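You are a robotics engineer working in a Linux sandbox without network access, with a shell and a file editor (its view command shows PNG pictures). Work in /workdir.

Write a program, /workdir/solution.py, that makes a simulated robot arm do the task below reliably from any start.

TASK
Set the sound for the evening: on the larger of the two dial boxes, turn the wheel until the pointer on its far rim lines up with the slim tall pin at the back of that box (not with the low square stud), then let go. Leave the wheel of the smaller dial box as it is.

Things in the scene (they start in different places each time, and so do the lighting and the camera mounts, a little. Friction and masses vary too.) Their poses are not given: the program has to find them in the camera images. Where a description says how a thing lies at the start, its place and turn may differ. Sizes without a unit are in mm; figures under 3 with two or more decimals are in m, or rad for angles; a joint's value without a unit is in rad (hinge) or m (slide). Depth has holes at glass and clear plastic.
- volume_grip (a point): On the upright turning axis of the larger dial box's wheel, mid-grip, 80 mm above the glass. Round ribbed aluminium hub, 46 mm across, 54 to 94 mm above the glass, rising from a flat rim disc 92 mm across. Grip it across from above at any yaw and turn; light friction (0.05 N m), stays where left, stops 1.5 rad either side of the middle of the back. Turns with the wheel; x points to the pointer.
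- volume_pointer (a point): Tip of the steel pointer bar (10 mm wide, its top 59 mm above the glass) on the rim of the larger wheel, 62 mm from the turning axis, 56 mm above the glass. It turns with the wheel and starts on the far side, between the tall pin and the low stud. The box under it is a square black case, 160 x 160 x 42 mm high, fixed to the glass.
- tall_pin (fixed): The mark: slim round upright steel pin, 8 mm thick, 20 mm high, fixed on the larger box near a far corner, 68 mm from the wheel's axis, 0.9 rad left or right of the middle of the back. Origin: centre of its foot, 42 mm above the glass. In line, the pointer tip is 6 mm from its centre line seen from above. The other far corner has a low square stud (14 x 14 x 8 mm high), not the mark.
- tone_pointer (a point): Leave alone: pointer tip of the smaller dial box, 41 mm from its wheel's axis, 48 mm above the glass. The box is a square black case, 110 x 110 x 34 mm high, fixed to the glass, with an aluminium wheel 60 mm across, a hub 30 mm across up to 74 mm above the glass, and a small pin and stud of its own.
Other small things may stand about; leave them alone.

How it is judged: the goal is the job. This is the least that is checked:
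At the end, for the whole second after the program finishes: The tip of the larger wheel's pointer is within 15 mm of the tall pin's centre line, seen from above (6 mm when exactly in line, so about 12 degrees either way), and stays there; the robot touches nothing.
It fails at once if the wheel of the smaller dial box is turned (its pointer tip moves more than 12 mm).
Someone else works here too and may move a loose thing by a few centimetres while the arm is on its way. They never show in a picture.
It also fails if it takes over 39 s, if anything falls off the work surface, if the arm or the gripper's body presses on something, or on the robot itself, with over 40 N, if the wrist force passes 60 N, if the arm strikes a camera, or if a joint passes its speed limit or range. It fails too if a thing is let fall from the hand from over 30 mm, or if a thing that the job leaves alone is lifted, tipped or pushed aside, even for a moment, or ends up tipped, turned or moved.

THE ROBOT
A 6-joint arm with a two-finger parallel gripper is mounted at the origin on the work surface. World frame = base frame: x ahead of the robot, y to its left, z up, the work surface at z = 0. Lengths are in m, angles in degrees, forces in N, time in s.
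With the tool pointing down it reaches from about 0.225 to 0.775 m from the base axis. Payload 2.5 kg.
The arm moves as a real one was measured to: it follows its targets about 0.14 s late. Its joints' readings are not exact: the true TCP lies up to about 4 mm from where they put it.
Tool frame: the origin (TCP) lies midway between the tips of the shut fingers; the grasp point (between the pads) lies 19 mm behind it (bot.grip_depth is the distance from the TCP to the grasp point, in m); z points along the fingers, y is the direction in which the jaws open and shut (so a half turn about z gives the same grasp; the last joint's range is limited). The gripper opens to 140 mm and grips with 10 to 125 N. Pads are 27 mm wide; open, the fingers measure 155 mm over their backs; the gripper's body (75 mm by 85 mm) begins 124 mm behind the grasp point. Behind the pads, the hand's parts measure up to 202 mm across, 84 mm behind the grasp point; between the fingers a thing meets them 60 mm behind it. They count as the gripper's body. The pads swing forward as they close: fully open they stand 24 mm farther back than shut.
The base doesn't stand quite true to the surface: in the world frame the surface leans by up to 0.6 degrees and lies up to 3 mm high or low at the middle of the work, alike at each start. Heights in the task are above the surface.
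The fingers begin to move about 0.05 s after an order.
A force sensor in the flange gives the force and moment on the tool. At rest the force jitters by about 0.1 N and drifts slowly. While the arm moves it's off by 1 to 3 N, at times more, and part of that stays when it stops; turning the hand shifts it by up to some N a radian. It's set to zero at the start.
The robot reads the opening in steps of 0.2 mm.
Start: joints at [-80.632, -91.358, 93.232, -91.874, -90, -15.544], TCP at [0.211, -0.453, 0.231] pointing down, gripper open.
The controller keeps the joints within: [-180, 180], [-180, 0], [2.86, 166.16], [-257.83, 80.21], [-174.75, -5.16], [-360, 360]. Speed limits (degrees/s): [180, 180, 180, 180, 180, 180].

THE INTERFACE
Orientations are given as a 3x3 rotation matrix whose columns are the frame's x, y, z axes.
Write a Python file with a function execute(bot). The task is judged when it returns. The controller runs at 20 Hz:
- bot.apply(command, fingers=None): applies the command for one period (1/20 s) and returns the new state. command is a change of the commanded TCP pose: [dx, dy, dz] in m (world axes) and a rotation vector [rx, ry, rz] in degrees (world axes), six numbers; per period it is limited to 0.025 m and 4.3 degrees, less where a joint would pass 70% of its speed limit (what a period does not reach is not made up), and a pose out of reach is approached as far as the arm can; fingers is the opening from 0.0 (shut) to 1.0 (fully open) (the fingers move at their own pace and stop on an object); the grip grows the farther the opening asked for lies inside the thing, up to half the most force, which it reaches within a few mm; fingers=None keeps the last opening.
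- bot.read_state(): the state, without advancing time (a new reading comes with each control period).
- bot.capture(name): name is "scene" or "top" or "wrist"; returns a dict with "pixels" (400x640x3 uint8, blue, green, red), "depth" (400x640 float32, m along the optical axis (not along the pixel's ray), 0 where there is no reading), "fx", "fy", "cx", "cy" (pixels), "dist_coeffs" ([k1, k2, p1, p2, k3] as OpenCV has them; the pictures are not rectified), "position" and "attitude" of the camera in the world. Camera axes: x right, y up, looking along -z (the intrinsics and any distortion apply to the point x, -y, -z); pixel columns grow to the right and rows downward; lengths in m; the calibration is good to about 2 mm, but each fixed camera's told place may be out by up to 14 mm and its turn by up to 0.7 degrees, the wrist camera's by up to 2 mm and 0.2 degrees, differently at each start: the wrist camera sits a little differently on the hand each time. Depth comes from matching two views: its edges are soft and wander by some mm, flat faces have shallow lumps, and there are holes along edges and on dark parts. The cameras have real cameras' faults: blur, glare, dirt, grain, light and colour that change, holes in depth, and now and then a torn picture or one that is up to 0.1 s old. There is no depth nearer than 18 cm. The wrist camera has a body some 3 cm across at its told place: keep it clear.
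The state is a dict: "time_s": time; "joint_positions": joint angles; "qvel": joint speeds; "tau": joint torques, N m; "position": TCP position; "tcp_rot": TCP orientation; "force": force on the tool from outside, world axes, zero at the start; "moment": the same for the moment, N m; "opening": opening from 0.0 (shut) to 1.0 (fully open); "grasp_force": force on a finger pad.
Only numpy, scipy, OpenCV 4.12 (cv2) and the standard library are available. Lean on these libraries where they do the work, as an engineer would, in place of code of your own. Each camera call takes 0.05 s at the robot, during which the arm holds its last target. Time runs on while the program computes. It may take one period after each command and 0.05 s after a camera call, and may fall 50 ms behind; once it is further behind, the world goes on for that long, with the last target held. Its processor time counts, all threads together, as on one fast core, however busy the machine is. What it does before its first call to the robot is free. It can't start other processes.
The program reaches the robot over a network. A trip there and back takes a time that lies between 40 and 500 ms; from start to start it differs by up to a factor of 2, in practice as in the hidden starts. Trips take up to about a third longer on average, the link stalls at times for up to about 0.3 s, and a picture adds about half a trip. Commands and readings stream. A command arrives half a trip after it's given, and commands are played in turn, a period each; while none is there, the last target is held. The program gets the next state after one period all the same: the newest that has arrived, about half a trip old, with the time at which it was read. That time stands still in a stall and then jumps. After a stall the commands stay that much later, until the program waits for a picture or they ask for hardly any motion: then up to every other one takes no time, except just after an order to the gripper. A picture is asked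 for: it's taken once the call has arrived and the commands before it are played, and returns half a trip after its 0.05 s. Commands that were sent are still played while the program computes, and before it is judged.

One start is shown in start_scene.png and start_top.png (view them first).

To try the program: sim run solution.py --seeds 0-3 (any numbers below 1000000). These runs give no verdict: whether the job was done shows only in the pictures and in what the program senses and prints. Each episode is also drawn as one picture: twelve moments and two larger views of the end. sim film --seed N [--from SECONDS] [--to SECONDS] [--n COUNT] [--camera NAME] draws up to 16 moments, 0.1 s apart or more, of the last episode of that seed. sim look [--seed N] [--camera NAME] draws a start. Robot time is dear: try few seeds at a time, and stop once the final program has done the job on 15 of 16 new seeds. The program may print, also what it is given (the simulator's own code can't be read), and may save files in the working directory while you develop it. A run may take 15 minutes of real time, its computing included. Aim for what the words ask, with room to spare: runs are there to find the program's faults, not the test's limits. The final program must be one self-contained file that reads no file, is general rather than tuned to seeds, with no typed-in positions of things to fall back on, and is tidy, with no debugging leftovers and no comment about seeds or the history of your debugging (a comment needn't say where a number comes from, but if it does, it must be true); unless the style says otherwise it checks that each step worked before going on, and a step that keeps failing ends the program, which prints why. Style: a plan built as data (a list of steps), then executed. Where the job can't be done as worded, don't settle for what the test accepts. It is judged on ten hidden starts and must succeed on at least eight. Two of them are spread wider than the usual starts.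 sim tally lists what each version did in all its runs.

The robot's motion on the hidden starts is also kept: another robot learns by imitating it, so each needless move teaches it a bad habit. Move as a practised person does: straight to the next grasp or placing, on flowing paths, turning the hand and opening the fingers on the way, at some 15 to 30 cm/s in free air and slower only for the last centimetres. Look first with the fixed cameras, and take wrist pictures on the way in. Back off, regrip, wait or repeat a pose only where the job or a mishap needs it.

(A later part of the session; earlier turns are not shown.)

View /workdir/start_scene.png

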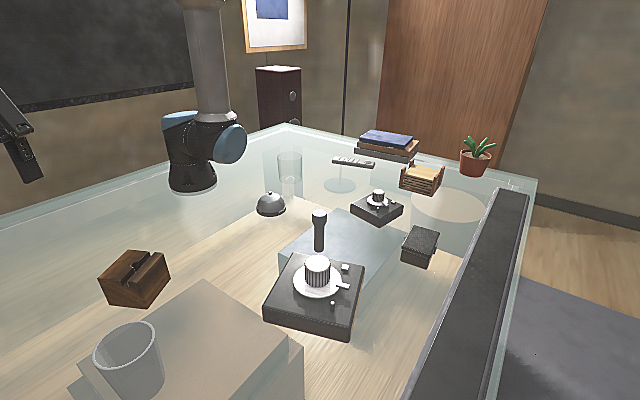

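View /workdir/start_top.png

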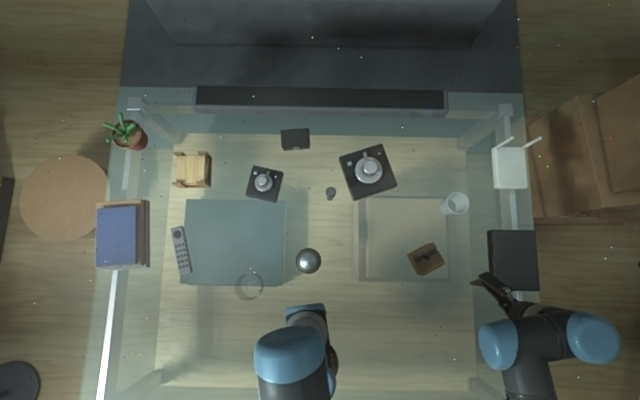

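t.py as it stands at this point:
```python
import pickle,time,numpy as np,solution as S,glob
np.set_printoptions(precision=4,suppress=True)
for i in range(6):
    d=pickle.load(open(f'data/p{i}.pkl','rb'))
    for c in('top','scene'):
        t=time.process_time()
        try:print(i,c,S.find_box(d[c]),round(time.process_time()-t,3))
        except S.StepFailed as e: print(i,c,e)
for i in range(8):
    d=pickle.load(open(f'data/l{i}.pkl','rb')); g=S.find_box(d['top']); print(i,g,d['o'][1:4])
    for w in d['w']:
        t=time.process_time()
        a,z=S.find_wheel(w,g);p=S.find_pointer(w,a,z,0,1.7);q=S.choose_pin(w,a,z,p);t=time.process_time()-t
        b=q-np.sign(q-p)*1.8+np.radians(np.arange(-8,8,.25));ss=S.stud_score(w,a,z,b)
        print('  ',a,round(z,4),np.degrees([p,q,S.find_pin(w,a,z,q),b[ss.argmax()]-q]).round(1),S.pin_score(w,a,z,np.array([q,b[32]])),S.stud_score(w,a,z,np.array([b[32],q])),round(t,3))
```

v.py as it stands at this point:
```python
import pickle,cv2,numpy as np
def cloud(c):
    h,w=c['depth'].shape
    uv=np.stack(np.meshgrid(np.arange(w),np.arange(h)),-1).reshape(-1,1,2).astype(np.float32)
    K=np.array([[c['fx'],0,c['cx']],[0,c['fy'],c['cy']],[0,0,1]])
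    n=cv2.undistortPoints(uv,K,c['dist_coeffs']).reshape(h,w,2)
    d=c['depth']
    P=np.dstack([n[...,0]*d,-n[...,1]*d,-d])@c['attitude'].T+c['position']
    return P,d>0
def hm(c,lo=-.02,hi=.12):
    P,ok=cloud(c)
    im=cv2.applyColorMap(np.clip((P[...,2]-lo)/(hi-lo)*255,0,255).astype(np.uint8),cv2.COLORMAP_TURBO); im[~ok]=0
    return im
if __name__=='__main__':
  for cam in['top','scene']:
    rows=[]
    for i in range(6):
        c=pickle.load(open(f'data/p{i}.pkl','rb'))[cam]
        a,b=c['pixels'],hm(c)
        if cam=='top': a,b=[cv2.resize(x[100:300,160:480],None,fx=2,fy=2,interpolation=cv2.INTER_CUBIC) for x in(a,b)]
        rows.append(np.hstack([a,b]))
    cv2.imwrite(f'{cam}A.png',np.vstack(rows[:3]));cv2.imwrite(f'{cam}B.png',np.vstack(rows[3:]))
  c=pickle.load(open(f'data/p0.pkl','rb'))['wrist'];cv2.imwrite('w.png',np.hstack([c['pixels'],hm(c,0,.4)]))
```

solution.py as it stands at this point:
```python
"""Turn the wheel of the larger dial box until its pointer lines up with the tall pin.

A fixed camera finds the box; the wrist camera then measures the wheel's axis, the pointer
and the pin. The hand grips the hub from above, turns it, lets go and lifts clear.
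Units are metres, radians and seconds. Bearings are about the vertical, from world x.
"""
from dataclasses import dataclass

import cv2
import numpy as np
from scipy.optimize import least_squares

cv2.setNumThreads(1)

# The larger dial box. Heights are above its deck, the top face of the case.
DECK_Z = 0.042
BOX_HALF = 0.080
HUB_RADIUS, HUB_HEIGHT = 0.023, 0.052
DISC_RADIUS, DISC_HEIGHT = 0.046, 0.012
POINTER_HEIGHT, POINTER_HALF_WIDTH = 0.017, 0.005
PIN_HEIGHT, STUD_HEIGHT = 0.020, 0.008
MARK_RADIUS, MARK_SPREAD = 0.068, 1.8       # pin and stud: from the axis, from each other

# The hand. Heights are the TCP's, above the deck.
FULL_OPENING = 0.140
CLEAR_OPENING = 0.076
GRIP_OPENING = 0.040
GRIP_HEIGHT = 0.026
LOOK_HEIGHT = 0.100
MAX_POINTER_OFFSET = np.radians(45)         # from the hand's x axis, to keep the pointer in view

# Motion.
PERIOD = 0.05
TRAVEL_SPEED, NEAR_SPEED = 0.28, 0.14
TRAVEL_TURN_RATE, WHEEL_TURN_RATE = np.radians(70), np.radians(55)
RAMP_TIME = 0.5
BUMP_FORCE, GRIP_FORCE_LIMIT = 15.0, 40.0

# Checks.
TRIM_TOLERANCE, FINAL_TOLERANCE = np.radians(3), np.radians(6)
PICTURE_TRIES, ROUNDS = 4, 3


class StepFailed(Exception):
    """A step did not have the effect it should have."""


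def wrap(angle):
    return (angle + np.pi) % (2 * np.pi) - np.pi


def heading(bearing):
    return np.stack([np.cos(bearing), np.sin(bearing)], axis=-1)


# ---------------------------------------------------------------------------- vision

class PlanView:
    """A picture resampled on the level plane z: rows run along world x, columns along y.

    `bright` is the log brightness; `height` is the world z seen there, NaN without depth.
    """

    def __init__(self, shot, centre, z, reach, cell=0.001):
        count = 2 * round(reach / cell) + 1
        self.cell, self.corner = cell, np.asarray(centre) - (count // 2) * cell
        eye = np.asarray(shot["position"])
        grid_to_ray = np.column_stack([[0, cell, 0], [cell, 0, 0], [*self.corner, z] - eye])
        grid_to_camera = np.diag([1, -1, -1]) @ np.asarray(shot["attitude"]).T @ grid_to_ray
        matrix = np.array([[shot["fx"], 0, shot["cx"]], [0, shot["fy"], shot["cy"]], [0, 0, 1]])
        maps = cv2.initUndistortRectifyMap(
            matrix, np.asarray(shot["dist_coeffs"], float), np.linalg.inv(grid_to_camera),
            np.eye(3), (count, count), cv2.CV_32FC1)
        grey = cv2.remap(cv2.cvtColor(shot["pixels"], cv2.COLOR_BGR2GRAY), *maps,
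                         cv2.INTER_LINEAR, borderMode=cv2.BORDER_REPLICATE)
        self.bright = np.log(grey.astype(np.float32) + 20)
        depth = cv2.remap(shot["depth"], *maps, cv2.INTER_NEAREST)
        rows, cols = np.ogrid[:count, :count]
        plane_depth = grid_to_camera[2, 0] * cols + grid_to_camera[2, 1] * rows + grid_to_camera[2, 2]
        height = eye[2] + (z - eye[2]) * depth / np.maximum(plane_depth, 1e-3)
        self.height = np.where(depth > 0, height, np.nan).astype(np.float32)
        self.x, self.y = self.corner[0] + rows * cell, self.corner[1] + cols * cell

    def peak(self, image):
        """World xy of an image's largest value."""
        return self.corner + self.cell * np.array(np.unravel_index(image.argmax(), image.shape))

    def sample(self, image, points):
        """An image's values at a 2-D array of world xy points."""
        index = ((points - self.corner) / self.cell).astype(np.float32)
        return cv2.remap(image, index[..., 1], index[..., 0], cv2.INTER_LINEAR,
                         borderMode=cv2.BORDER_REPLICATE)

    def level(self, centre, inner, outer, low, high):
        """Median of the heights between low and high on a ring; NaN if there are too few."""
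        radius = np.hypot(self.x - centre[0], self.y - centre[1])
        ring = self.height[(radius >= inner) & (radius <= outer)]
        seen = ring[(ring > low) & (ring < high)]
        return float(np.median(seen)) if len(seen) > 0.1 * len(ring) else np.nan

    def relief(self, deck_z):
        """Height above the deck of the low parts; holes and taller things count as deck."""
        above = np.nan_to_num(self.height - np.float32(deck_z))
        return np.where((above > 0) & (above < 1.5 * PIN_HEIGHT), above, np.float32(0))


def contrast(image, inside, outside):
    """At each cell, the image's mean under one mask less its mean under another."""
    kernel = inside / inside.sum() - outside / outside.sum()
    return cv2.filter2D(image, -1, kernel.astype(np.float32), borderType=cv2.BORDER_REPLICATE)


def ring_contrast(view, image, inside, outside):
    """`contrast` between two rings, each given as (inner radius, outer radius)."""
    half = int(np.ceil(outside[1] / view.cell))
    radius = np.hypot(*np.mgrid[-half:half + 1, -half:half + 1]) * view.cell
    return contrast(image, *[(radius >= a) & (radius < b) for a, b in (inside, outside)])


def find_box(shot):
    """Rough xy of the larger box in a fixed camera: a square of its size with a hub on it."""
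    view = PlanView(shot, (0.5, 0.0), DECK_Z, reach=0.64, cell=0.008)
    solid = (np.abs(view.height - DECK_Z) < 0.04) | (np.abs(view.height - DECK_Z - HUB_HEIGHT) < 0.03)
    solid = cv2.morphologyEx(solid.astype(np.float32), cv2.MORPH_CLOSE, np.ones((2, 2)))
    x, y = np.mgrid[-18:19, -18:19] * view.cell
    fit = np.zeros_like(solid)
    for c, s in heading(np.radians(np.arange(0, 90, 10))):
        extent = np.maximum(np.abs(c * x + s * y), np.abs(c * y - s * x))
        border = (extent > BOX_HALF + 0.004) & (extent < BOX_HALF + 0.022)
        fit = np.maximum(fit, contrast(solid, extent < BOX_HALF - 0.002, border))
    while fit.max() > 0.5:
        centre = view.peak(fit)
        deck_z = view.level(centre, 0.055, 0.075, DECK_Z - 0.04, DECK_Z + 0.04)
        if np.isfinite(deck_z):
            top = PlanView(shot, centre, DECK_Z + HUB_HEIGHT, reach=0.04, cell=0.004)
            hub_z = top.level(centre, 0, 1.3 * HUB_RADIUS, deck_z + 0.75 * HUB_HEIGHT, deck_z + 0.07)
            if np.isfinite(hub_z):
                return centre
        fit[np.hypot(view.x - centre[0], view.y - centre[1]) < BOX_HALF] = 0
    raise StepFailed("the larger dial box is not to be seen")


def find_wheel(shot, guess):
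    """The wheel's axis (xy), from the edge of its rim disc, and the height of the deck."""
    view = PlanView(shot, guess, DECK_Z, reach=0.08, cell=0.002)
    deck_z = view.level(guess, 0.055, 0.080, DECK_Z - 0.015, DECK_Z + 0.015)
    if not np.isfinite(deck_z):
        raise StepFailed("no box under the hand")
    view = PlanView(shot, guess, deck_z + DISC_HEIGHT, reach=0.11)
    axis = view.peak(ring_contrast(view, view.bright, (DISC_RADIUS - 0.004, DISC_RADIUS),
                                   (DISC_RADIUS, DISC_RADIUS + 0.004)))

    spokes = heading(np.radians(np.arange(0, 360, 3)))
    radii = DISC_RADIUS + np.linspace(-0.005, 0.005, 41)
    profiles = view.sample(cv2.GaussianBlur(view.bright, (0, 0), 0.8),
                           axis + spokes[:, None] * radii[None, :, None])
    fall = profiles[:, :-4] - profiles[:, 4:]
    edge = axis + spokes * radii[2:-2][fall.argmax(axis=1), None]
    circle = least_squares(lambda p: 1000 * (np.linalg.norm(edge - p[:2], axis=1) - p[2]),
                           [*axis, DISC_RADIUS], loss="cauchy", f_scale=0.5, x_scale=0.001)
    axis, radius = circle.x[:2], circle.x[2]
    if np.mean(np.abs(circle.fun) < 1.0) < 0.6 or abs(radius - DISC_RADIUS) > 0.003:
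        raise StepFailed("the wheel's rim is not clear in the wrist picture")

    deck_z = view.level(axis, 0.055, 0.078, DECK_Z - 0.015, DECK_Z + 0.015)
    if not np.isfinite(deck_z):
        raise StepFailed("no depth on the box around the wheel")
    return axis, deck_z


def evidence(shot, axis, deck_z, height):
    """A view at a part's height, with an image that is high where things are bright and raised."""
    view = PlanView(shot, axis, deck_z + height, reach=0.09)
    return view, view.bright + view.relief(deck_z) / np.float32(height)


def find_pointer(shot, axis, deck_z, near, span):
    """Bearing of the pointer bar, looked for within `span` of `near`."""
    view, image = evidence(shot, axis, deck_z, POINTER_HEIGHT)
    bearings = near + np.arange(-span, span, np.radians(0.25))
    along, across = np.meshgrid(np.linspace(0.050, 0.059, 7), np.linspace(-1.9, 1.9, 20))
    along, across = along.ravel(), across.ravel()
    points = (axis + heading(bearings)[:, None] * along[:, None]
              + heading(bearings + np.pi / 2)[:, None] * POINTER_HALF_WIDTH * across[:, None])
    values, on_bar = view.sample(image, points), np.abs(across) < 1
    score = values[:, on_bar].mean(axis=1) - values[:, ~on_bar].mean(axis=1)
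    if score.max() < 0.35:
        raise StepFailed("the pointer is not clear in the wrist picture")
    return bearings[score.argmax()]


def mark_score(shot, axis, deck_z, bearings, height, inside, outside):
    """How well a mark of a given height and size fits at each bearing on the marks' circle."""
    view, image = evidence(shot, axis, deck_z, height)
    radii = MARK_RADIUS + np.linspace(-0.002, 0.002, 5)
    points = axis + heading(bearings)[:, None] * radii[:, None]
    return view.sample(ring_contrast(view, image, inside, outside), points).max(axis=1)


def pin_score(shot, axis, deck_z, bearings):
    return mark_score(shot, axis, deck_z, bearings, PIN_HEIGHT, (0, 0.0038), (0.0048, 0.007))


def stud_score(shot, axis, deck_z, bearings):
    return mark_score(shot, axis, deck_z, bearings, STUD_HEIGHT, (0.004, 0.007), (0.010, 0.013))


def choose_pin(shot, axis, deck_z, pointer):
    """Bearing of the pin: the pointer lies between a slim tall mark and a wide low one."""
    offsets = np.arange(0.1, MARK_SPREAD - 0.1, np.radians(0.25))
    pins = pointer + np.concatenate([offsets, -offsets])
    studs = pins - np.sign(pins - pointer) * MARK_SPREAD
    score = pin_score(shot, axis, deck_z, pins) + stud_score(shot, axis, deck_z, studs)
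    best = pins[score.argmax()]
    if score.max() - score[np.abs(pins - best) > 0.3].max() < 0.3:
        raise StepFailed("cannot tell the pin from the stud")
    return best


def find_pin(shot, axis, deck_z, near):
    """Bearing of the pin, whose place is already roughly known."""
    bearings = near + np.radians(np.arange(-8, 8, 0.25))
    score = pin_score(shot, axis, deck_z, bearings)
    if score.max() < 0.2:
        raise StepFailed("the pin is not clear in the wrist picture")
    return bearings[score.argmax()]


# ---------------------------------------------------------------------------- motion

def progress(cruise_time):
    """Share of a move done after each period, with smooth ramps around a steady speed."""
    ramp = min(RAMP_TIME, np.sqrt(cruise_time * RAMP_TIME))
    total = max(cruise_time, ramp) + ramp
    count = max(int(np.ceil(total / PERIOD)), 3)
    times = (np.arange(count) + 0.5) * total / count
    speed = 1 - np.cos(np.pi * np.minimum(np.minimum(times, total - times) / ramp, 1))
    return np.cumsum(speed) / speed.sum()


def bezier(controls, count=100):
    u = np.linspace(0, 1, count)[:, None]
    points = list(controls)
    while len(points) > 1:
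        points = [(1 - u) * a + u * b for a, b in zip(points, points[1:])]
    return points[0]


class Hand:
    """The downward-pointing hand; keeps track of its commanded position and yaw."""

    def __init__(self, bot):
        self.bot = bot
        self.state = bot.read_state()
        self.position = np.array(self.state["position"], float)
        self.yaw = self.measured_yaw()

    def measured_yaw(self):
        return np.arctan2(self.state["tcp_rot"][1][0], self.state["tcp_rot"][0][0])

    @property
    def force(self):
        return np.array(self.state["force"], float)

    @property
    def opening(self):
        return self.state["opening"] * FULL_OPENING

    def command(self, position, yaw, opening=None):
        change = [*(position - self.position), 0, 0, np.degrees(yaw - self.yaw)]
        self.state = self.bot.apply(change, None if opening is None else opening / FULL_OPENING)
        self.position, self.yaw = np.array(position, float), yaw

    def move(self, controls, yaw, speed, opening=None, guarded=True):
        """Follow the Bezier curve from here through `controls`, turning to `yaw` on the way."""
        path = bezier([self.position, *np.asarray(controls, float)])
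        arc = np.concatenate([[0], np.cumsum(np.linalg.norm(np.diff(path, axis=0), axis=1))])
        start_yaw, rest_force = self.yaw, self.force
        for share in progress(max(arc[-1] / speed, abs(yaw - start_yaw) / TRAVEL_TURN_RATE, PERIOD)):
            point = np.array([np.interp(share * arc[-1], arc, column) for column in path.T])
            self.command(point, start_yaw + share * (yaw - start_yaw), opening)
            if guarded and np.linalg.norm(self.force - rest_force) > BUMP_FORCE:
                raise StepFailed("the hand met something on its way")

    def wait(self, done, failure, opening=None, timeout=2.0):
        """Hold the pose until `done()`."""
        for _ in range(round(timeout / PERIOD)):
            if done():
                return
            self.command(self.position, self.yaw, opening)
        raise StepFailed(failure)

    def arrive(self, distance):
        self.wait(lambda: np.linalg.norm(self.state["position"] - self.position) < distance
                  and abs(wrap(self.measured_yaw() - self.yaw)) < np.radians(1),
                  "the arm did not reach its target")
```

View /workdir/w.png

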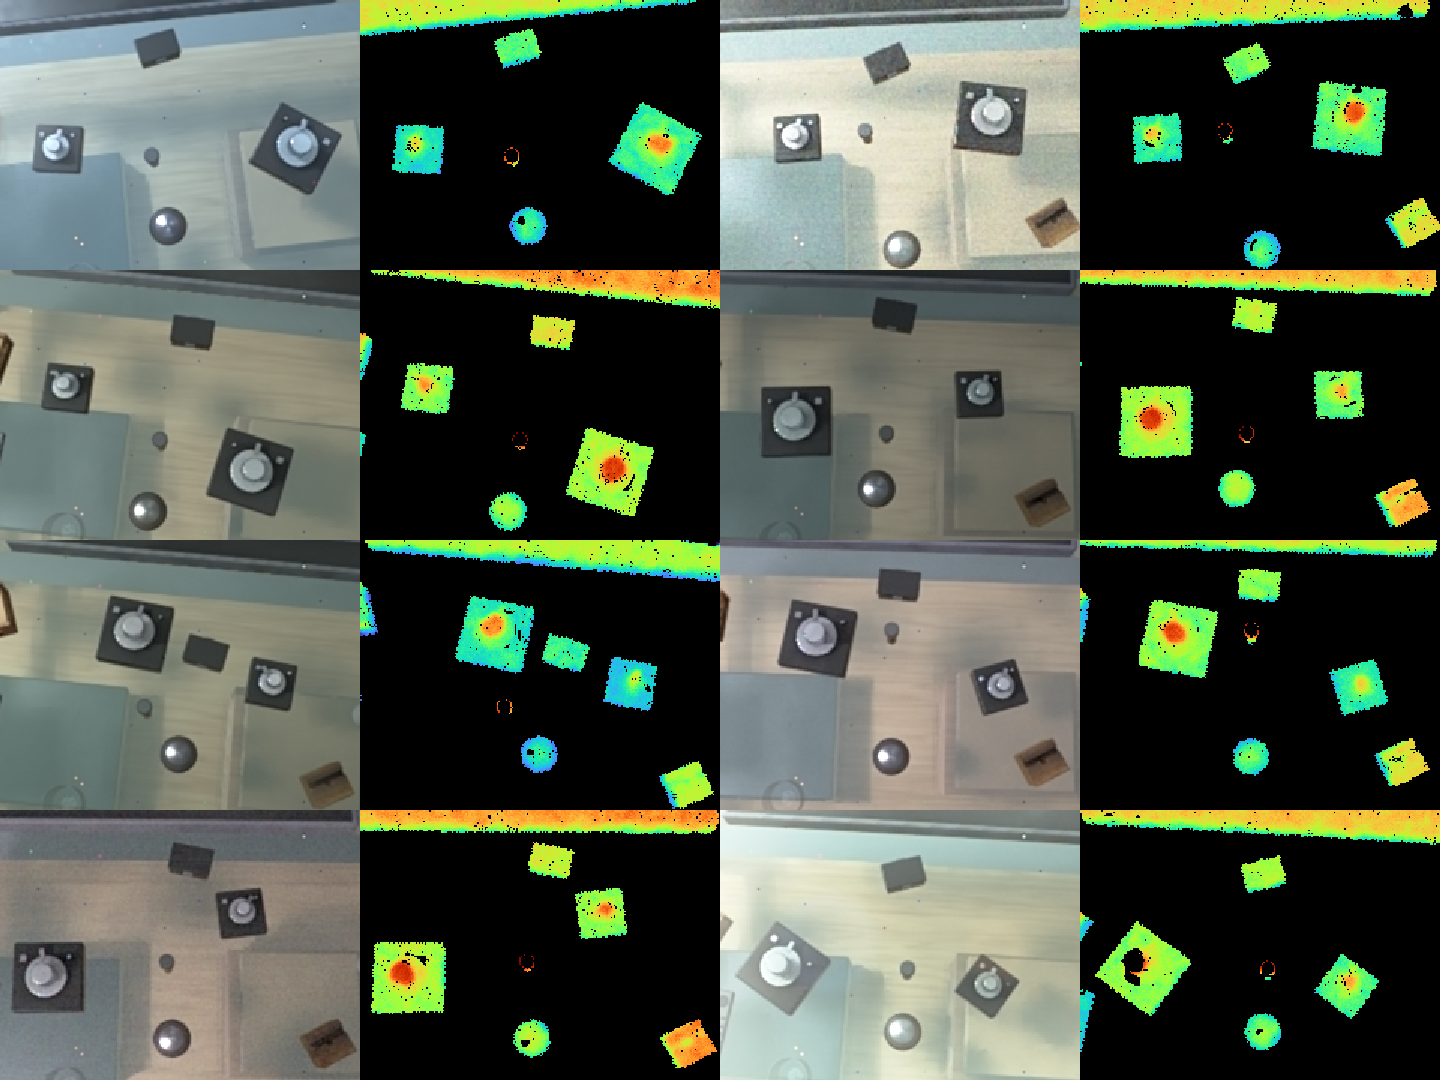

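```bash
cd /workdir; python3 - <<'E'
s=open('solution.py').read()
a=s.index('def find_box');b=s.index('def find_wheel')
s=s[:a]+'''def find_box(shot):
    """Rough xy of the larger box in a fixed camera: a square of its size with a wheel on it."""
    view = PlanView(shot, (0.5, 0.0), DECK_Z, reach=0.64, cell=0.008)
    solid = (view.height > DECK_Z - 0.03) & (view.height < DECK_Z + HUB_HEIGHT + 0.03)
    solid = ndimage.binary_fill_holes(ndimage.binary_closing(solid)).astype(np.float32)
    x, y = np.mgrid[-18:19, -18:19] * view.cell
    fit = np.zeros_like(solid)
    for c, s in heading(np.radians(np.arange(0, 90, 10))):
        extent = np.maximum(np.abs(c * x + s * y), np.abs(c * y - s * x))
        border = (extent > BOX_HALF + 0.004) & (extent < BOX_HALF + 0.022)
        fit = np.maximum(fit, contrast(solid, extent < BOX_HALF - 0.002, border))
    distance = np.hypot(view.x, view.y)
    fit[(distance < ARM_REACH[0]) | (distance > ARM_REACH[1] + 0.03)] = 0

    while fit.max() > 0.6:
        centre = view.peak(fit)
        radius = np.hypot(view.x - centre[0], view.y - centre[1])
        wheel, deck = radius < 0.8 * DISC_RADIUS, (radius > 0.055) & (radius < 0.075)
        deck_z = view.level(centre, 0.055, 0.075, DECK_Z - 0.03, DECK_Z + 0.04)
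        raised = np.mean(view.height[wheel] > deck_z + 0.7 * HUB_HEIGHT) > 0.1
        shiny = np.median(view.bright[wheel]) - np.median(view.bright[deck]) > 0.2
        if raised or shiny:
            return centre
        fit[radius < BOX_HALF] = 0
    raise StepFailed("the larger dial box is not to be seen")


'''+s[b:]
s=s.replace("from scipy.optimize","from scipy import ndimage\nfrom scipy.optimize")
s=s.replace("PERIOD = 0.05\n","PERIOD = 0.05\nARM_REACH = (0.225, 0.775)\n")
s=s.replace('''        self.wait(lambda: np.linalg.norm(self.state["position"] - self.position) < distance
                  and abs(wrap(self.measured_yaw() - self.yaw)) < np.radians(1),
                  "the arm did not reach its target")
''','''        """Wait until the lagging arm is within `distance` of its target."""
        self.wait(lambda: np.linalg.norm(self.state["position"] - self.position) < distance
                  and abs(wrap(self.measured_yaw() - self.yaw)) < np.radians(3),
                  "the arm did not reach its target")

    def yielded(self, rest_force):
        """The target, moved a little the way the fixed hub pushes the hand."""
        push = self.force - rest_force
        size = np.linalg.norm(push)
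        if size > GRIP_FORCE_LIMIT:
            raise StepFailed("too much force on the hub")
        give = min(COMPLIANCE * max(size - FORCE_DEADBAND, 0), MAX_GIVE)
        return self.position + give * push / max(size, 1e-6)
''')
s=s.replace("BUMP_FORCE, GRIP_FORCE_LIMIT = 15.0, 40.0\n","""BUMP_FORCE, GRIP_FORCE_LIMIT = 15.0, 40.0   # N
FORCE_DEADBAND = 3.0                        # N
COMPLIANCE, MAX_GIVE = 1e-5, 0.0003         # m per N and m, each period
""")
s+='''

# ---------------------------------------------------------------------------- the job

@dataclass
class Job:
    """The hand and what is known about the dial so far."""
    hand: Hand
    axis: np.ndarray = None
    deck_z: float = DECK_Z
    pointer: float = None
    pin: float = None
    rest_force: np.ndarray = None

    @property
    def error(self):
        return wrap(self.pin - self.pointer)

    def over_hub(self, height):
        return np.array([*self.axis, self.deck_z + height])

    def look(self, cameras, read):
        """What `read` makes of the first picture that it can use."""
        for camera in cameras:
            try:
                return read(self.hand.bot.capture(camera))
            except StepFailed as failure:
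                reason = failure
        raise reason

    def read_dial(self, pointer_near, span):
        """Measure the pointer and the pin again, in one wrist picture."""
        def read(shot):
            return (find_pointer(shot, self.axis, self.deck_z, pointer_near, span),
                    find_pin(shot, self.axis, self.deck_z, self.pin))
        self.pointer, self.pin = self.look(["wrist"] * PICTURE_TRIES, read)


def locate_box(job):
    job.axis = job.look(["top", "scene"] * 2, find_box)


def approach(job):
    """One arc to above the hub, high over other things, ending with the camera on the far side."""
    hand, goal = job.hand, job.over_hub(LOOK_HEIGHT)
    start = hand.position
    controls = [start + share * (goal - start) for share in (0.4, 0.97)]
    for control in controls:
        control[2] = max(start[2], TRAVEL_Z)
    hand.move([*controls, goal], 0.0, TRAVEL_SPEED, CLEAR_OPENING)


def measure_dial(job):
    def read(shot):
        axis, deck_z = find_wheel(shot, job.axis)
        pointer = find_pointer(shot, axis, deck_z, 0.0, np.radians(100))
        return axis, deck_z, pointer, choose_pin(shot, axis, deck_z, pointer)
    job.axis, job.deck_z, job.pointer, job.pin = job.look(["wrist"] * PICTURE_TRIES, read)


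def descend(job):
    """Centre over the hub in the first part of the way down, and finish vertically."""
    hand = job.hand
    yaw = np.clip(hand.yaw, job.pointer - MAX_POINTER_OFFSET, job.pointer + MAX_POINTER_OFFSET)
    heights = (HUB_HEIGHT + 0.03, HUB_HEIGHT + 0.01, GRIP_HEIGHT)
    hand.move([job.over_hub(height) for height in heights], yaw, NEAR_SPEED, CLEAR_OPENING)
    hand.arrive(0.010)


def grip(job):
    hand = job.hand
    job.rest_force = hand.force
    for _ in range(round(2.0 / PERIOD)):
        hand.command(hand.yielded(job.rest_force), hand.yaw, GRIP_OPENING)
        if hand.state["grasp_force"] > MIN_GRIP and abs(hand.opening - 2 * HUB_RADIUS) < 0.005:
            return
    raise StepFailed(f"no grip on the hub (fingers {1000 * hand.opening:.0f} mm apart)")


def turn(job):
    """Turn by the measured angle, look, and trim if the wheel did not quite follow."""
    hand = job.hand
    for _ in range(TURN_TRIES):
        start_yaw, angle = hand.yaw, job.error
        for share in progress(abs(angle) / WHEEL_TURN_RATE):
            hand.command(hand.yielded(job.rest_force), start_yaw + share * angle)
        hand.arrive(0.003)
        job.read_dial(job.pointer + angle / 2, abs(angle) / 2 + np.radians(20))
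        if abs(job.error) < TRIM_TOLERANCE:
            return
    raise StepFailed("the pointer does not come into line with the pin")


def release(job):
    hand = job.hand
    hand.wait(lambda: hand.opening > 2 * HUB_RADIUS + 0.008, "the fingers did not open", CLEAR_OPENING)


def withdraw(job):
    job.hand.move([job.over_hub(LOOK_HEIGHT)], job.hand.yaw, TRAVEL_SPEED, CLEAR_OPENING)


def confirm(job):
    job.read_dial(job.pointer, np.radians(30))
    if abs(job.error) > FINAL_TOLERANCE:
        raise StepFailed("the wheel moved as the hand let go")


FIND = [locate_box, approach, measure_dial]
SET = [descend, grip, turn, release, withdraw, confirm]
'''
s=s.replace("PICTURE_TRIES, ROUNDS = 4, 3","PICTURE_TRIES, TURN_TRIES = 4, 3")
s=s.replace("GRIP_OPENING = 0.040\n","GRIP_OPENING = 0.040\nMIN_GRIP = 5.0                              # N\n")
s=s.replace("ARM_REACH = (0.225, 0.775)\n","ARM_REACH = (0.225, 0.775)\nTRAVEL_Z = 0.23\n")
open('solution.py','w').write(s)
E
python3 t.py | grep -v '^  ' ; python3 t.py | tail -4
cat > mkdbg.sh <<'X'
(cat solution.py; cat <<'E'

import pickle,os
_ex=globals().get('execute')
class Spy:
    def __init__(s,b): s.b=b; s.log=[]; s.shots=[]
    def read_state(s): return s.b.read_state()
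    def apply(s,c,f=None):
        r=s.b.apply(c,f); s.log.append((c,f,r)); return r
    def capture(s,n):
        r=s.b.capture(n); s.shots.append((n,len(s.log),r)); return r
def execute(bot):
    b=Spy(bot)
    try:
        if _ex: _ex(b)
        else:
            job=Job(Hand(b))
            for st in FIND+SET:
                st(job); print(st.__name__,len(b.log),b.read_state()['time_s'],job.axis,job.deck_z,job.pointer and np.degrees([job.pointer,job.pin]).round(1))
    finally:
        i=0
        while os.path.exists(f'/workdir/data/r{i}.pkl'): i+=1
        pickle.dump((b.log,b.shots),open(f'/workdir/data/r{i}.pkl','wb')); print('saved',i)
E
) > dbg.py
X
sh mkdbg.sh
```

```text
0 top [ 0.484 -0.312] 0.015
0 scene the larger dial box is not to be seen
1 top [0.532 0.128] 0.014
1 scene [0.54  0.104] 0.013
2 top [0.5   0.224] 0.015
2 scene [ 0.324 -0.352] 0.014
3 top [ 0.548 -0.136] 0.015
3 scene the larger dial box is not to be seen
4 top [ 0.484 -0.28 ] 0.015
4 scene [ 0.5   -0.296] 0.014
5 top [0.636 0.104] 0.015
5 scene the larger dial box is not to be seen
0 [ 0.484 -0.28 ] [  0.4825  -0.2875 -39.    ]
1 [ 0.42  -0.176] [ 0.4175 -0.1775 -9.    ]
2 [0.636 0.104] [ 0.6425  0.1075 -9.    ]
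3 [0.476 0.264] [0.4725 0.2575 3.    ]
4 [ 0.596 -0.232] [ 0.6025 -0.2325 -9.    ]
5 [0.508 0.192] [0.5075 0.1925 3.    ]
6 [0.612 0.16 ] [ 0.6125  0.1625 -9.    ]
7 [0.468 0.256] [  0.4675   0.2575 -33.    ]
   [0.4848 0.2613] 0.0446 [-21.2 -82.4 -82.4 103.1] [1.2578 0.3485] [1.7129 1.0644] 0.018
   [0.4848 0.2613] 0.0445 [-21.4 -82.4 -82.4 102.9] [1.186  0.3924] [1.6774 0.9603] 0.021
   [0.4848 0.2613] 0.0445 [-21.2 -82.4 -82.4 103.1] [1.2136 0.3619] [1.7638 0.9717] 0.019
   [0.4848 0.2613] 0.0445 [-21.2 -82.4 -82.4 103.1] [1.2195 0.3672] [1.7745 0.9457] 0.018
```

```bash
cd /workdir; python3 - <<'E'
s=open('solution.py').read()
s=s.replace('''        matrix = np.array([[shot["fx"], 0, shot["cx"]], [0, shot["fy"], shot["cy"]], [0, 0, 1]])
        maps = cv2.initUndistortRectifyMap(
            matrix, np.asarray(shot["dist_coeffs"], float), np.linalg.inv(grid_to_camera),
            np.eye(3), (count, count), cv2.CV_32FC1)
''','''        maps = cv2.initUndistortRectifyMap(*lens(shot), np.linalg.inv(grid_to_camera),
                                           np.eye(3), (count, count), cv2.CV_32FC1)
''')
s=s.replace('''class PlanView:''','''def lens(shot):
    """Camera matrix and distortion coefficients, as OpenCV takes them."""
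    matrix = np.array([[shot["fx"], 0, shot["cx"]], [0, shot["fy"], shot["cy"]], [0, 0, 1]])
    return matrix, np.asarray(shot["dist_coeffs"], float)


def point_cloud(shot):
    rows, cols = np.nonzero(shot["depth"] > 0)
    if len(rows) == 0:
        raise StepFailed("the picture has no depth")
    rays = cv2.undistortPoints(np.float32([cols, rows]).T[:, None], *lens(shot))[:, 0]
    local = np.column_stack([rays, np.ones(len(rays))]) * shot["depth"][rows, cols, None]
    return (local * [1, -1, -1]) @ np.asarray(shot["attitude"]).T + shot["position"]


class PlanView:''')
s=s.replace('''    solid = (view.height > DECK_Z - 0.03) & (view.height < DECK_Z + HUB_HEIGHT + 0.03)
''','''    points = point_cloud(shot)
    points = points[(points[:, 2] > DECK_Z - 0.03) & (points[:, 2] < DECK_Z + HUB_HEIGHT + 0.03)]
    bounds = [(line.min() - view.cell / 2, line.max() + view.cell / 2) for line in (view.x, view.y)]
    solid = np.histogram2d(points[:, 0], points[:, 1], view.bright.shape, bounds)[0] > 0
''')
s=s.replace('''        deck_z = view.level(centre, 0.055, 0.075, DECK_Z - 0.03, DECK_Z + 0.04)
        raised = np.mean(view.height[wheel] > deck_z + 0.7 * HUB_HEIGHT) > 0.1
''','''        near = points[np.linalg.norm(points[:, :2] - centre, axis=1) < BOX_HALF]
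        tall = near[near[:, 2] > np.median(near[:, 2]) + 0.6 * HUB_HEIGHT, :2]
        raised = np.sum(np.linalg.norm(tall - centre, axis=1) < 1.5 * HUB_RADIUS) > 0.03 * len(near)
''')
open('solution.py','w').write(s)
E
python3 t.py | grep -v '^  '; sh mkdbg.sh; sim run dbg.py --seeds 0-1
cat > lg.py <<'E'
import pickle,sys,numpy as np
np.set_printoptions(precision=1,suppress=True,linewidth=200)
log,shots=pickle.load(open(f'data/r{sys.argv[1]}.pkl','rb'))
k0=[s[1] for s in shots if s[0]=='wrist'][0]
for k,(c,f,s) in enumerate(log):
    if k>=k0-2: print(k,'%.2f'%s['time_s'],np.array(c[:3])*1e3,'%.1f'%c[5],s['position']*1e3,'%.1f'%np.degrees(np.arctan2(s['tcp_rot'][1,0],s['tcp_rot'][0,0])),'F',s['force'],'Mz %.2f op %.1f g %.1f'%(s['moment'][2],s['opening']*140,s['grasp_force']))
E
python3 lg.py 0
```

```text
0 top [ 0.484 -0.312] 0.09
0 scene [ 0.492 -0.304] 0.159
1 top [0.532 0.136] 0.142
1 scene [0.516 0.128] 0.144
2 top [0.5   0.224] 0.144
2 scene [0.492 0.208] 0.144
3 top [ 0.548 -0.136] 0.146
3 scene [ 0.572 -0.16 ] 0.145
4 top [ 0.484 -0.288] 0.142
4 scene [ 0.492 -0.296] 0.127
5 top [0.644 0.104] 0.141
5 scene [0.644 0.096] 0.145
0 [ 0.484 -0.288] [  0.4825  -0.2875 -39.    ]
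1 [ 0.412 -0.176] [ 0.4175 -0.1775 -9.    ]
2 [0.644 0.104] [ 0.6425  0.1075 -9.    ]
3 [0.476 0.264] [0.4725 0.2575 3.    ]
4 [ 0.596 -0.232] [ 0.6025 -0.2325 -9.    ]
5 [0.508 0.192] [0.5075 0.1925 3.    ]
6 [0.612 0.16 ] [ 0.6125  0.1625 -9.    ]
7 [0.468 0.256] [  0.4675   0.2575 -33.    ]
seed 0: ran (9.08 s)
  peaks (forces smoothed over 0.04 s; joint_speed as a share of its limit): {'wrist_N': 12.5, 'joint_speed': 0.3}
  printed:
    locate_box 0 0.1167 [0.5   0.224] 0.042 None
    approach 65 3.3667 [0.5   0.224] 0.042 None
    measure_dial 65 3.5333 [0.49066263 0.226911  ] 0.046468958258628845 [-41.   22.2]
    descend 86 4.5917 [0.49066263 0.226911  ] 0.046468958258628845 [-41.   22.2]
    grip 91 4.85 [0.49066263 0.226911  ] 0.046468958258628845 [-41.   22.2]
    turn 124 6.65 [0.49066263 0.226911  ] 0.046468958258628845 [19.5 20. ]
    release 128 6.8583 [0.49066263 0.226911  ] 0.046468958258628845 [19.5 20. ]
    withdraw 143 7.6 [0.49066263 0.226911  ] 0.046468958258628845 [19.5 20. ]
    confirm 143 7.75 [0.49066263 0.226911  ] 0.046468958258628845 [20. 20.]
    saved 1
seed 1: ran (8.14 s)
  peaks (forces smoothed over 0.04 s; joint_speed as a share of its limit): {'wrist_N': 13.05, 'joint_speed': 0.29}
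  printed:
    locate_box 0 0.1333 [ 0.548 -0.136] 0.042 None
    approach 46 2.4417 [ 0.548 -0.136] 0.042 None
    measure_dial 46 2.6583 [ 0.5615813  -0.15137174] 0.04600479453802109 [  8.5 -41.2]
    descend 67 3.7083 [ 0.5615813  -0.15137174] 0.04600479453802109 [  8.5 -41.2]
    grip 73 4.0 [ 0.5615813  -0.15137174] 0.04600479453802109 [  8.5 -41.2]
    turn 102 5.6583 [ 0.5615813  -0.15137174] 0.04600479453802109 [-39.  -40.7]
    release 106 5.8583 [ 0.5615813  -0.15137174] 0.04600479453802109 [-39.  -40.7]
    withdraw 121 6.6 [ 0.5615813  -0.15137174] 0.04600479453802109 [-39.  -40.7]
    confirm 121 6.8 [ 0.5615813  -0.15137174] 0.04600479453802109 [-39.  -39.7]
    saved 0
seed 0 drawn, picture: /workdir/pics/film_16_0.png
seed 1 drawn, picture: /workdir/pics/film_16_1.png
2 run
44 2.39 [ 0.1  0.1 -0.7] 0.1 [ 540.8 -143.   161.4] -3.0 F [2.7 4.6 0.5] Mz 0.07 op 75.9 g 0.0
45 2.44 [ 0.   0.  -0.1] 0.0 [ 543.7 -140.   155.1] -2.0 F [ 1.5  4.4 -0.4] Mz 0.08 op 75.9 g 0.0
46 2.71 [ 0. -0. -0.] 0.0 [ 547.8 -136.1  142.4] -0.1 F [1.4 3.8 0.4] Mz 0.07 op 75.9 g 0.0
47 2.76 [ 0.2 -0.2 -0.2] 0.0 [ 547.9 -136.   142.2] -0.0 F [1.1 3.8 0.3] Mz 0.07 op 75.9 g 0.0
48 2.81 [ 0.5 -0.6 -0.6] 0.0 [ 548.  -136.   142.1] -0.0 F [1.3 4.1 0.3] Mz 0.07 op 75.9 g 0.0
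49 2.86 [ 1.  -1.1 -1.1] 0.0 [ 548. -136.  142.] -0.0 F [ 1.1  4.3 -0.4] Mz 0.07 op 75.9 g 0.0
50 2.91 [ 1.5 -1.7 -1.9] 0.0 [ 548.1 -136.1  141.9] -0.0 F [0.9 4.  0.2] Mz 0.07 op 75.9 g 0.0
51 2.96 [ 1.9 -2.2 -2.8] 0.0 [ 548.4 -136.4  141.7] -0.0 F [0.4 4.2 0.6] Mz 0.06 op 75.9 g 0.0
52 3.00 [ 2.1 -2.4 -3.9] 0.0 [ 548.8 -136.9  141.2] 0.0 F [0.4 4.2 0.6] Mz 0.07 op 75.9 g 0.0
53 3.06 [ 2.  -2.3 -5.1] 0.0 [ 549.9 -138.   140.1] 0.0 F [1.3 4.2 0.9] Mz 0.08 op 75.9 g 0.0
54 3.10 [ 1.7 -1.9 -6.1] 0.0 [ 550.9 -139.2  138.6] 0.0 F [0.6 4.5 0.6] Mz 0.07 op 75.9 g 0.0
55 3.15 [ 1.2 -1.3 -6.7] 0.0 [ 552.6 -141.   136.3] 0.0 F [1.6 4.6 1.1] Mz 0.08 op 75.9 g 0.0
56 3.21 [ 0.7 -0.8 -6.9] 0.0 [ 554.7 -143.5  132.2] 0.0 F [ 2.3  3.8 -0.1] Mz 0.07 op 75.9 g 0.0
57 3.26 [ 0.4 -0.5 -6.9] 0.0 [ 556.6 -145.6  127.6] 0.0 F [2.1 4.1 0.6] Mz 0.08 op 75.9 g 0.0
58 3.31 [ 0.2 -0.2 -6.6] 0.0 [ 558.1 -147.4  122.1] -0.0 F [1.2 4.5 0.4] Mz 0.07 op 75.9 g 0.0
59 3.36 [ 0.1 -0.1 -5.9] 0.0 [ 559.4 -148.8  115.9] -0.0 F [0.7 4.1 0.4] Mz 0.08 op 75.9 g 0.0
60 3.40 [ 0. -0. -5.] 0.0 [ 560.2 -149.7  110.5] -0.0 F [1.7 3.3 1. ] Mz 0.07 op 75.9 g 0.0
61 3.46 [ 0. -0. -4.] 0.0 [ 560.9 -150.5  102.7] -0.0 F [1.5 3.4 0.9] Mz 0.07 op 75.9 g 0.0
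62 3.50 [ 0.  -0.  -2.9] 0.0 [ 561.1 -150.8   97.3] -0.0 F [ 1.7  4.3 -0.8] Mz 0.08 op 75.9 g 0.0
63 3.56 [ 0.  -0.  -1.9] 0.0 [ 561.3 -151.1   90.4] -0.0 F [ 1.4  3.7 -0.4] Mz 0.07 op 75.9 g 0.0
64 3.61 [ 0. -0. -1.] 0.0 [ 561.4 -151.2   85.2] -0.0 F [ 1.6  4.1 -0.8] Mz 0.07 op 75.9 g 0.0
65 3.66 [ 0.  -0.  -0.4] 0.0 [ 561.4 -151.3   80.9] -0.0 F [ 1.2  3.8 -0.9] Mz 0.08 op 75.9 g 0.0
66 3.71 [ 0. -0. -0.] 0.0 [ 561.4 -151.3   77.5] -0.0 F [ 1.8  4.2 -0.9] Mz 0.08 op 75.9 g 0.0
67 3.76 [0. 0. 0.] 0.0 [ 561.5 -151.3   75.2] -0.0 F [ 1.6  4.3 -1.1] Mz 0.08 op 75.9 g 0.0
68 3.81 [0. 0. 0.] 0.0 [ 561.5 -151.3   73.7] 0.0 F [ 1.   4.4 -0.5] Mz 0.08 op 75.9 g 0.0
69 3.86 [0. 0. 0.] 0.0 [ 561.5 -151.3   72.8] -0.0 F [ 1.5  4.4 -0.1] Mz 0.07 op 75.2 g 0.0
70 3.91 [0. 0. 0.] 0.0 [ 561.5 -151.3   72.4] 0.0 F [1.1 4.1 0.5] Mz 0.07 op 64.0 g 0.0
71 3.96 [0. 0. 0.] 0.0 [ 561.5 -151.4   72.2] 0.0 F [1.3 4.3 0.4] Mz 0.09 op 51.6 g 0.0
72 4.00 [0. 0. 0.] 0.0 [ 561.7 -152.9   72.7] -0.0 F [-5.6 -2.  17.1] Mz 0.07 op 43.2 g 56.4
73 4.06 [-0.1 -0.1  0.2] -0.0 [ 561.7 -152.8   72.9] -0.0 F [-2.3 -3.8  8.8] Mz 0.09 op 43.0 g 61.3
74 4.11 [-0.  -0.1  0.1] -0.1 [ 561.7 -152.8   72.9] -0.0 F [-2.1 -3.7  8.7] Mz 0.10 op 43.0 g 61.3
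75 4.15 [-0.  -0.1  0.1] -0.4 [ 561.7 -152.8   72.9] -0.0 F [-2.4 -3.8  8.5] Mz 0.09 op 43.0 g 61.3
76 4.21 [-0.  -0.1  0.1] -0.7 [ 561.7 -152.9   72.9] -0.1 F [-1.7 -4.   7.1] Mz 0.11 op 43.0 g 61.2
77 4.26 [-0.  -0.1  0.1] -1.1 [ 561.7 -152.9   72.9] -0.1 F [-1.1 -4.1  6.1] Mz 0.13 op 43.0 g 61.2
78 4.31 [-0.  -0.1  0.1] -1.5 [ 561.6 -152.9   72.9] -0.3 F [-0.3 -3.9  5.1] Mz 0.14 op 43.0 g 61.2
79 4.36 [-0.  -0.1  0. ] -1.9 [ 561.6 -152.9   72.9] -0.7 F [ 0.1 -3.2  4.1] Mz 0.13 op 43.0 g 61.3
80 4.41 [-0.  -0.1  0. ] -2.2 [ 561.6 -152.9   72.9] -1.3 F [ 0.4 -3.4  3.9] Mz 0.13 op 43.0 g 61.4
81 4.46 [-0.  -0.1  0. ] -2.5 [ 561.6 -152.9   73. ] -2.3 F [ 1.2 -3.7  3.2] Mz 0.12 op 43.0 g 61.4
82 4.50 [-0.  -0.1  0. ] -2.6 [ 561.6 -152.9   73. ] -3.3 F [ 2.1 -3.1  3.2] Mz 0.13 op 43.0 g 61.4
83 4.56 [ 0. -0.  0.] -2.7 [ 561.6 -152.8   73. ] -5.1 F [ 2.4 -2.5  2.2] Mz 0.14 op 43.0 g 61.5
84 4.61 [ 0. -0.  0.] -2.7 [ 561.6 -152.8   73. ] -7.0 F [ 2.5 -2.7  2.2] Mz 0.12 op 43.0 g 61.5
85 4.66 [ 0. -0.  0.] -2.7 [ 561.6 -152.8   73. ] -9.2 F [ 2.9 -2.7  1.2] Mz 0.12 op 43.0 g 61.5
86 4.70 [ 0. -0.  0.] -2.7 [ 561.6 -152.8   73. ] -11.2 F [ 2.8 -2.7  0.9] Mz 0.12 op 43.0 g 61.5
87 4.76 [ 0. -0.  0.] -2.7 [ 561.6 -152.7   73. ] -14.1 F [ 3.3 -2.3  1.6] Mz 0.12 op 43.0 g 61.5
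88 4.81 [ 0. -0.  0.] -2.7 [ 561.6 -152.7   73. ] -16.7 F [ 3.2 -1.5  1.4] Mz 0.13 op 43.0 g 61.5
89 4.86 [ 0. -0.  0.] -2.7 [ 561.6 -152.6   73. ] -19.3 F [ 3.4 -1.3  1.1] Mz 0.12 op 43.0 g 61.6
90 4.91 [ 0. -0.  0.] -2.7 [ 561.7 -152.6   73. ] -22.0 F [ 2.7 -1.3  0.6] Mz 0.11 op 43.0 g 61.6
91 4.96 [ 0. -0.  0.] -2.7 [ 561.7 -152.6   73. ] -24.6 F [ 2.6 -1.6  0.6] Mz 0.11 op 43.0 g 61.6
92 5.01 [ 0. -0.  0.] -2.6 [ 561.7 -152.5   73. ] -27.3 F [ 3.  -0.6  0.9] Mz 0.11 op 43.0 g 61.6
93 5.05 [ 0. -0.  0.] -2.5 [ 561.7 -152.5   73. ] -29.5 F [ 2.6 -0.5  0.7] Mz 0.11 op 43.0 g 61.6
94 5.11 [ 0. -0.  0.] -2.2 [ 561.8 -152.5   73. ] -32.6 F [ 3.7 -0.3  0.9] Mz 0.11 op 43.0 g 61.6
95 5.16 [ 0. -0.  0.] -1.9 [ 561.8 -152.4   73. ] -35.2 F [ 3.4 -0.7  0.6] Mz 0.11 op 43.0 g 61.6
96 5.21 [ 0. -0.  0.] -1.5 [ 561.8 -152.4   73. ] -37.8 F [4.1 0.1 0.2] Mz 0.09 op 43.0 g 61.6
97 5.26 [ 0. -0.  0.] -1.1 [ 561.9 -152.4   73. ] -40.3 F [ 3.6  0.7 -0.7] Mz 0.09 op 43.0 g 61.6
98 5.31 [ 0. -0.  0.] -0.7 [ 561.9 -152.4   73. ] -42.5 F [ 3.5  0.4 -0.1] Mz 0.08 op 43.0 g 61.6
99 5.35 [ 0. -0.  0.] -0.4 [ 561.9 -152.4   73. ] -44.2 F [ 3.8 -0.5 -0.4] Mz 0.08 op 43.0 g 61.6
100 5.41 [ 0. -0.  0.] -0.1 [ 562.  -152.3   73. ] -46.2 F [ 3.6 -0.3 -0.6] Mz 0.07 op 43.0 g 61.7
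101 5.46 [ 0. -0.  0.] -0.0 [ 562.  -152.3   73. ] -47.4 F [ 3.9  0.2 -0.5] Mz 0.08 op 43.0 g 61.7
102 5.71 [0. 0. 0.] 0.0 [ 562.  -152.3   73. ] -49.6 F [ 3.4  0.7 -0.6] Mz 0.06 op 43.0 g 61.7
103 5.76 [0. 0. 0.] 0.0 [ 562.  -152.3   73. ] -49.7 F [ 3.3  0.9 -0.5] Mz 0.06 op 43.0 g 61.7
104 5.81 [0. 0. 0.] 0.0 [ 562.  -152.3   73. ] -49.7 F [  6.2  -1.1 -13.2] Mz 0.02 op 45.3 g 15.6
105 5.86 [0. 0. 0.] 0.0 [ 561.5 -152.4   72.7] -49.7 F [ 0.7  0.8 -0.2] Mz 0.02 op 57.0 g 0.0
106 5.91 [0.  0.  0.1] 0.0 [ 561.4 -152.5   72.8] -49.7 F [0.5 1.1 0. ] Mz 0.01 op 69.4 g 0.0
107 5.96 [0.  0.  0.9] 0.0 [ 561.5 -152.5   72.8] -49.7 F [0.6 1.1 0.2] Mz 0.01 op 75.7 g 0.0
108 6.01 [0.  0.  2.4] 0.0 [ 561.5 -152.5   72.8] -49.7 F [ 0.5  1.1 -0.1] Mz 0.01 op 75.9 g 0.0
109 6.06 [0.  0.1 4.4] 0.0 [ 561.4 -152.5   72.8] -49.7 F [ 0.5  0.8 -0.3] Mz 0.01 op 75.9 g 0.0
110 6.11 [0.  0.1 6.4] 0.0 [ 561.4 -152.4   73.1] -49.7 F [ 0.3  1.2 -0.3] Mz 0.01 op 75.9 g 0.0
111 6.16 [0.  0.1 8.1] 0.0 [ 561.4 -152.4   74. ] -49.7 F [ 0.8  1.1 -1.1] Mz 0.00 op 75.9 g 0.0
112 6.21 [0.  0.1 9.3] 0.0 [ 561.3 -152.3   76. ] -49.7 F [ 0.4  1.2 -0.7] Mz 0.01 op 75.9 g 0.0
113 6.26 [0.  0.1 9.8] 0.0 [ 561.3 -152.2   79.6] -49.7 F [ 0.6  1.6 -1.2] Mz 0.02 op 75.9 g 0.0
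114 6.31 [0.  0.1 9.3] 0.0 [ 561.3 -152.2   84.9] -49.7 F [ 1.   0.7 -1.5] Mz 0.02 op 75.9 g 0.0
115 6.36 [0.  0.1 8.1] 0.0 [ 561.4 -152.1   91.8] -49.7 F [ 0.8  1.4 -1.4] Mz 0.02 op 75.9 g 0.0
116 6.41 [0.  0.1 6.4] 0.0 [ 561.5 -152.   100. ] -49.7 F [ 1.2  1.4 -0.3] Mz 0.02 op 75.9 g 0.0
117 6.46 [0.  0.1 4.4] 0.0 [ 561.6 -152.   108.9] -49.7 F [ 0.8  0.8 -1. ] Mz 0.02 op 75.9 g 0.0
118 6.50 [0.  0.  2.4] 0.0 [ 561.7 -151.9  116.4] -49.7 F [ 1.1  0.4 -0.3] Mz 0.02 op 75.9 g 0.0
119 6.56 [0.  0.  0.9] 0.0 [ 561.8 -151.8  126. ] -49.7 F [1.1 1.5 0.4] Mz 0.03 op 75.9 g 0.0
120 6.60 [0.  0.  0.1] 0.0 [ 561.9 -151.7  131.9] -49.7 F [1.  1.1 0. ] Mz 0.02 op 75.9 g 0.0
```

View /workdir/pics/film_16_0.png

```bash
cd /workdir; cat > v4.py <<'E'
from v import *
import sys
rows=[]
for i in sys.argv[1:]:
    log,shots=pickle.load(open(f'data/r{i}.pkl','rb'))
    w=[s[2] for s in shots if s[0]=='wrist']; w=[w[0],w[-2],w[-1]]
    rows.append(np.hstack([c['pixels'][30:330,160:480] for c in w]+[hm(w[1],.03,.1)[30:330,160:480]]))
cv2.imwrite('w.png',np.vstack(rows))
E
python3 v4.py 0 1
```

View /workdir/w.png

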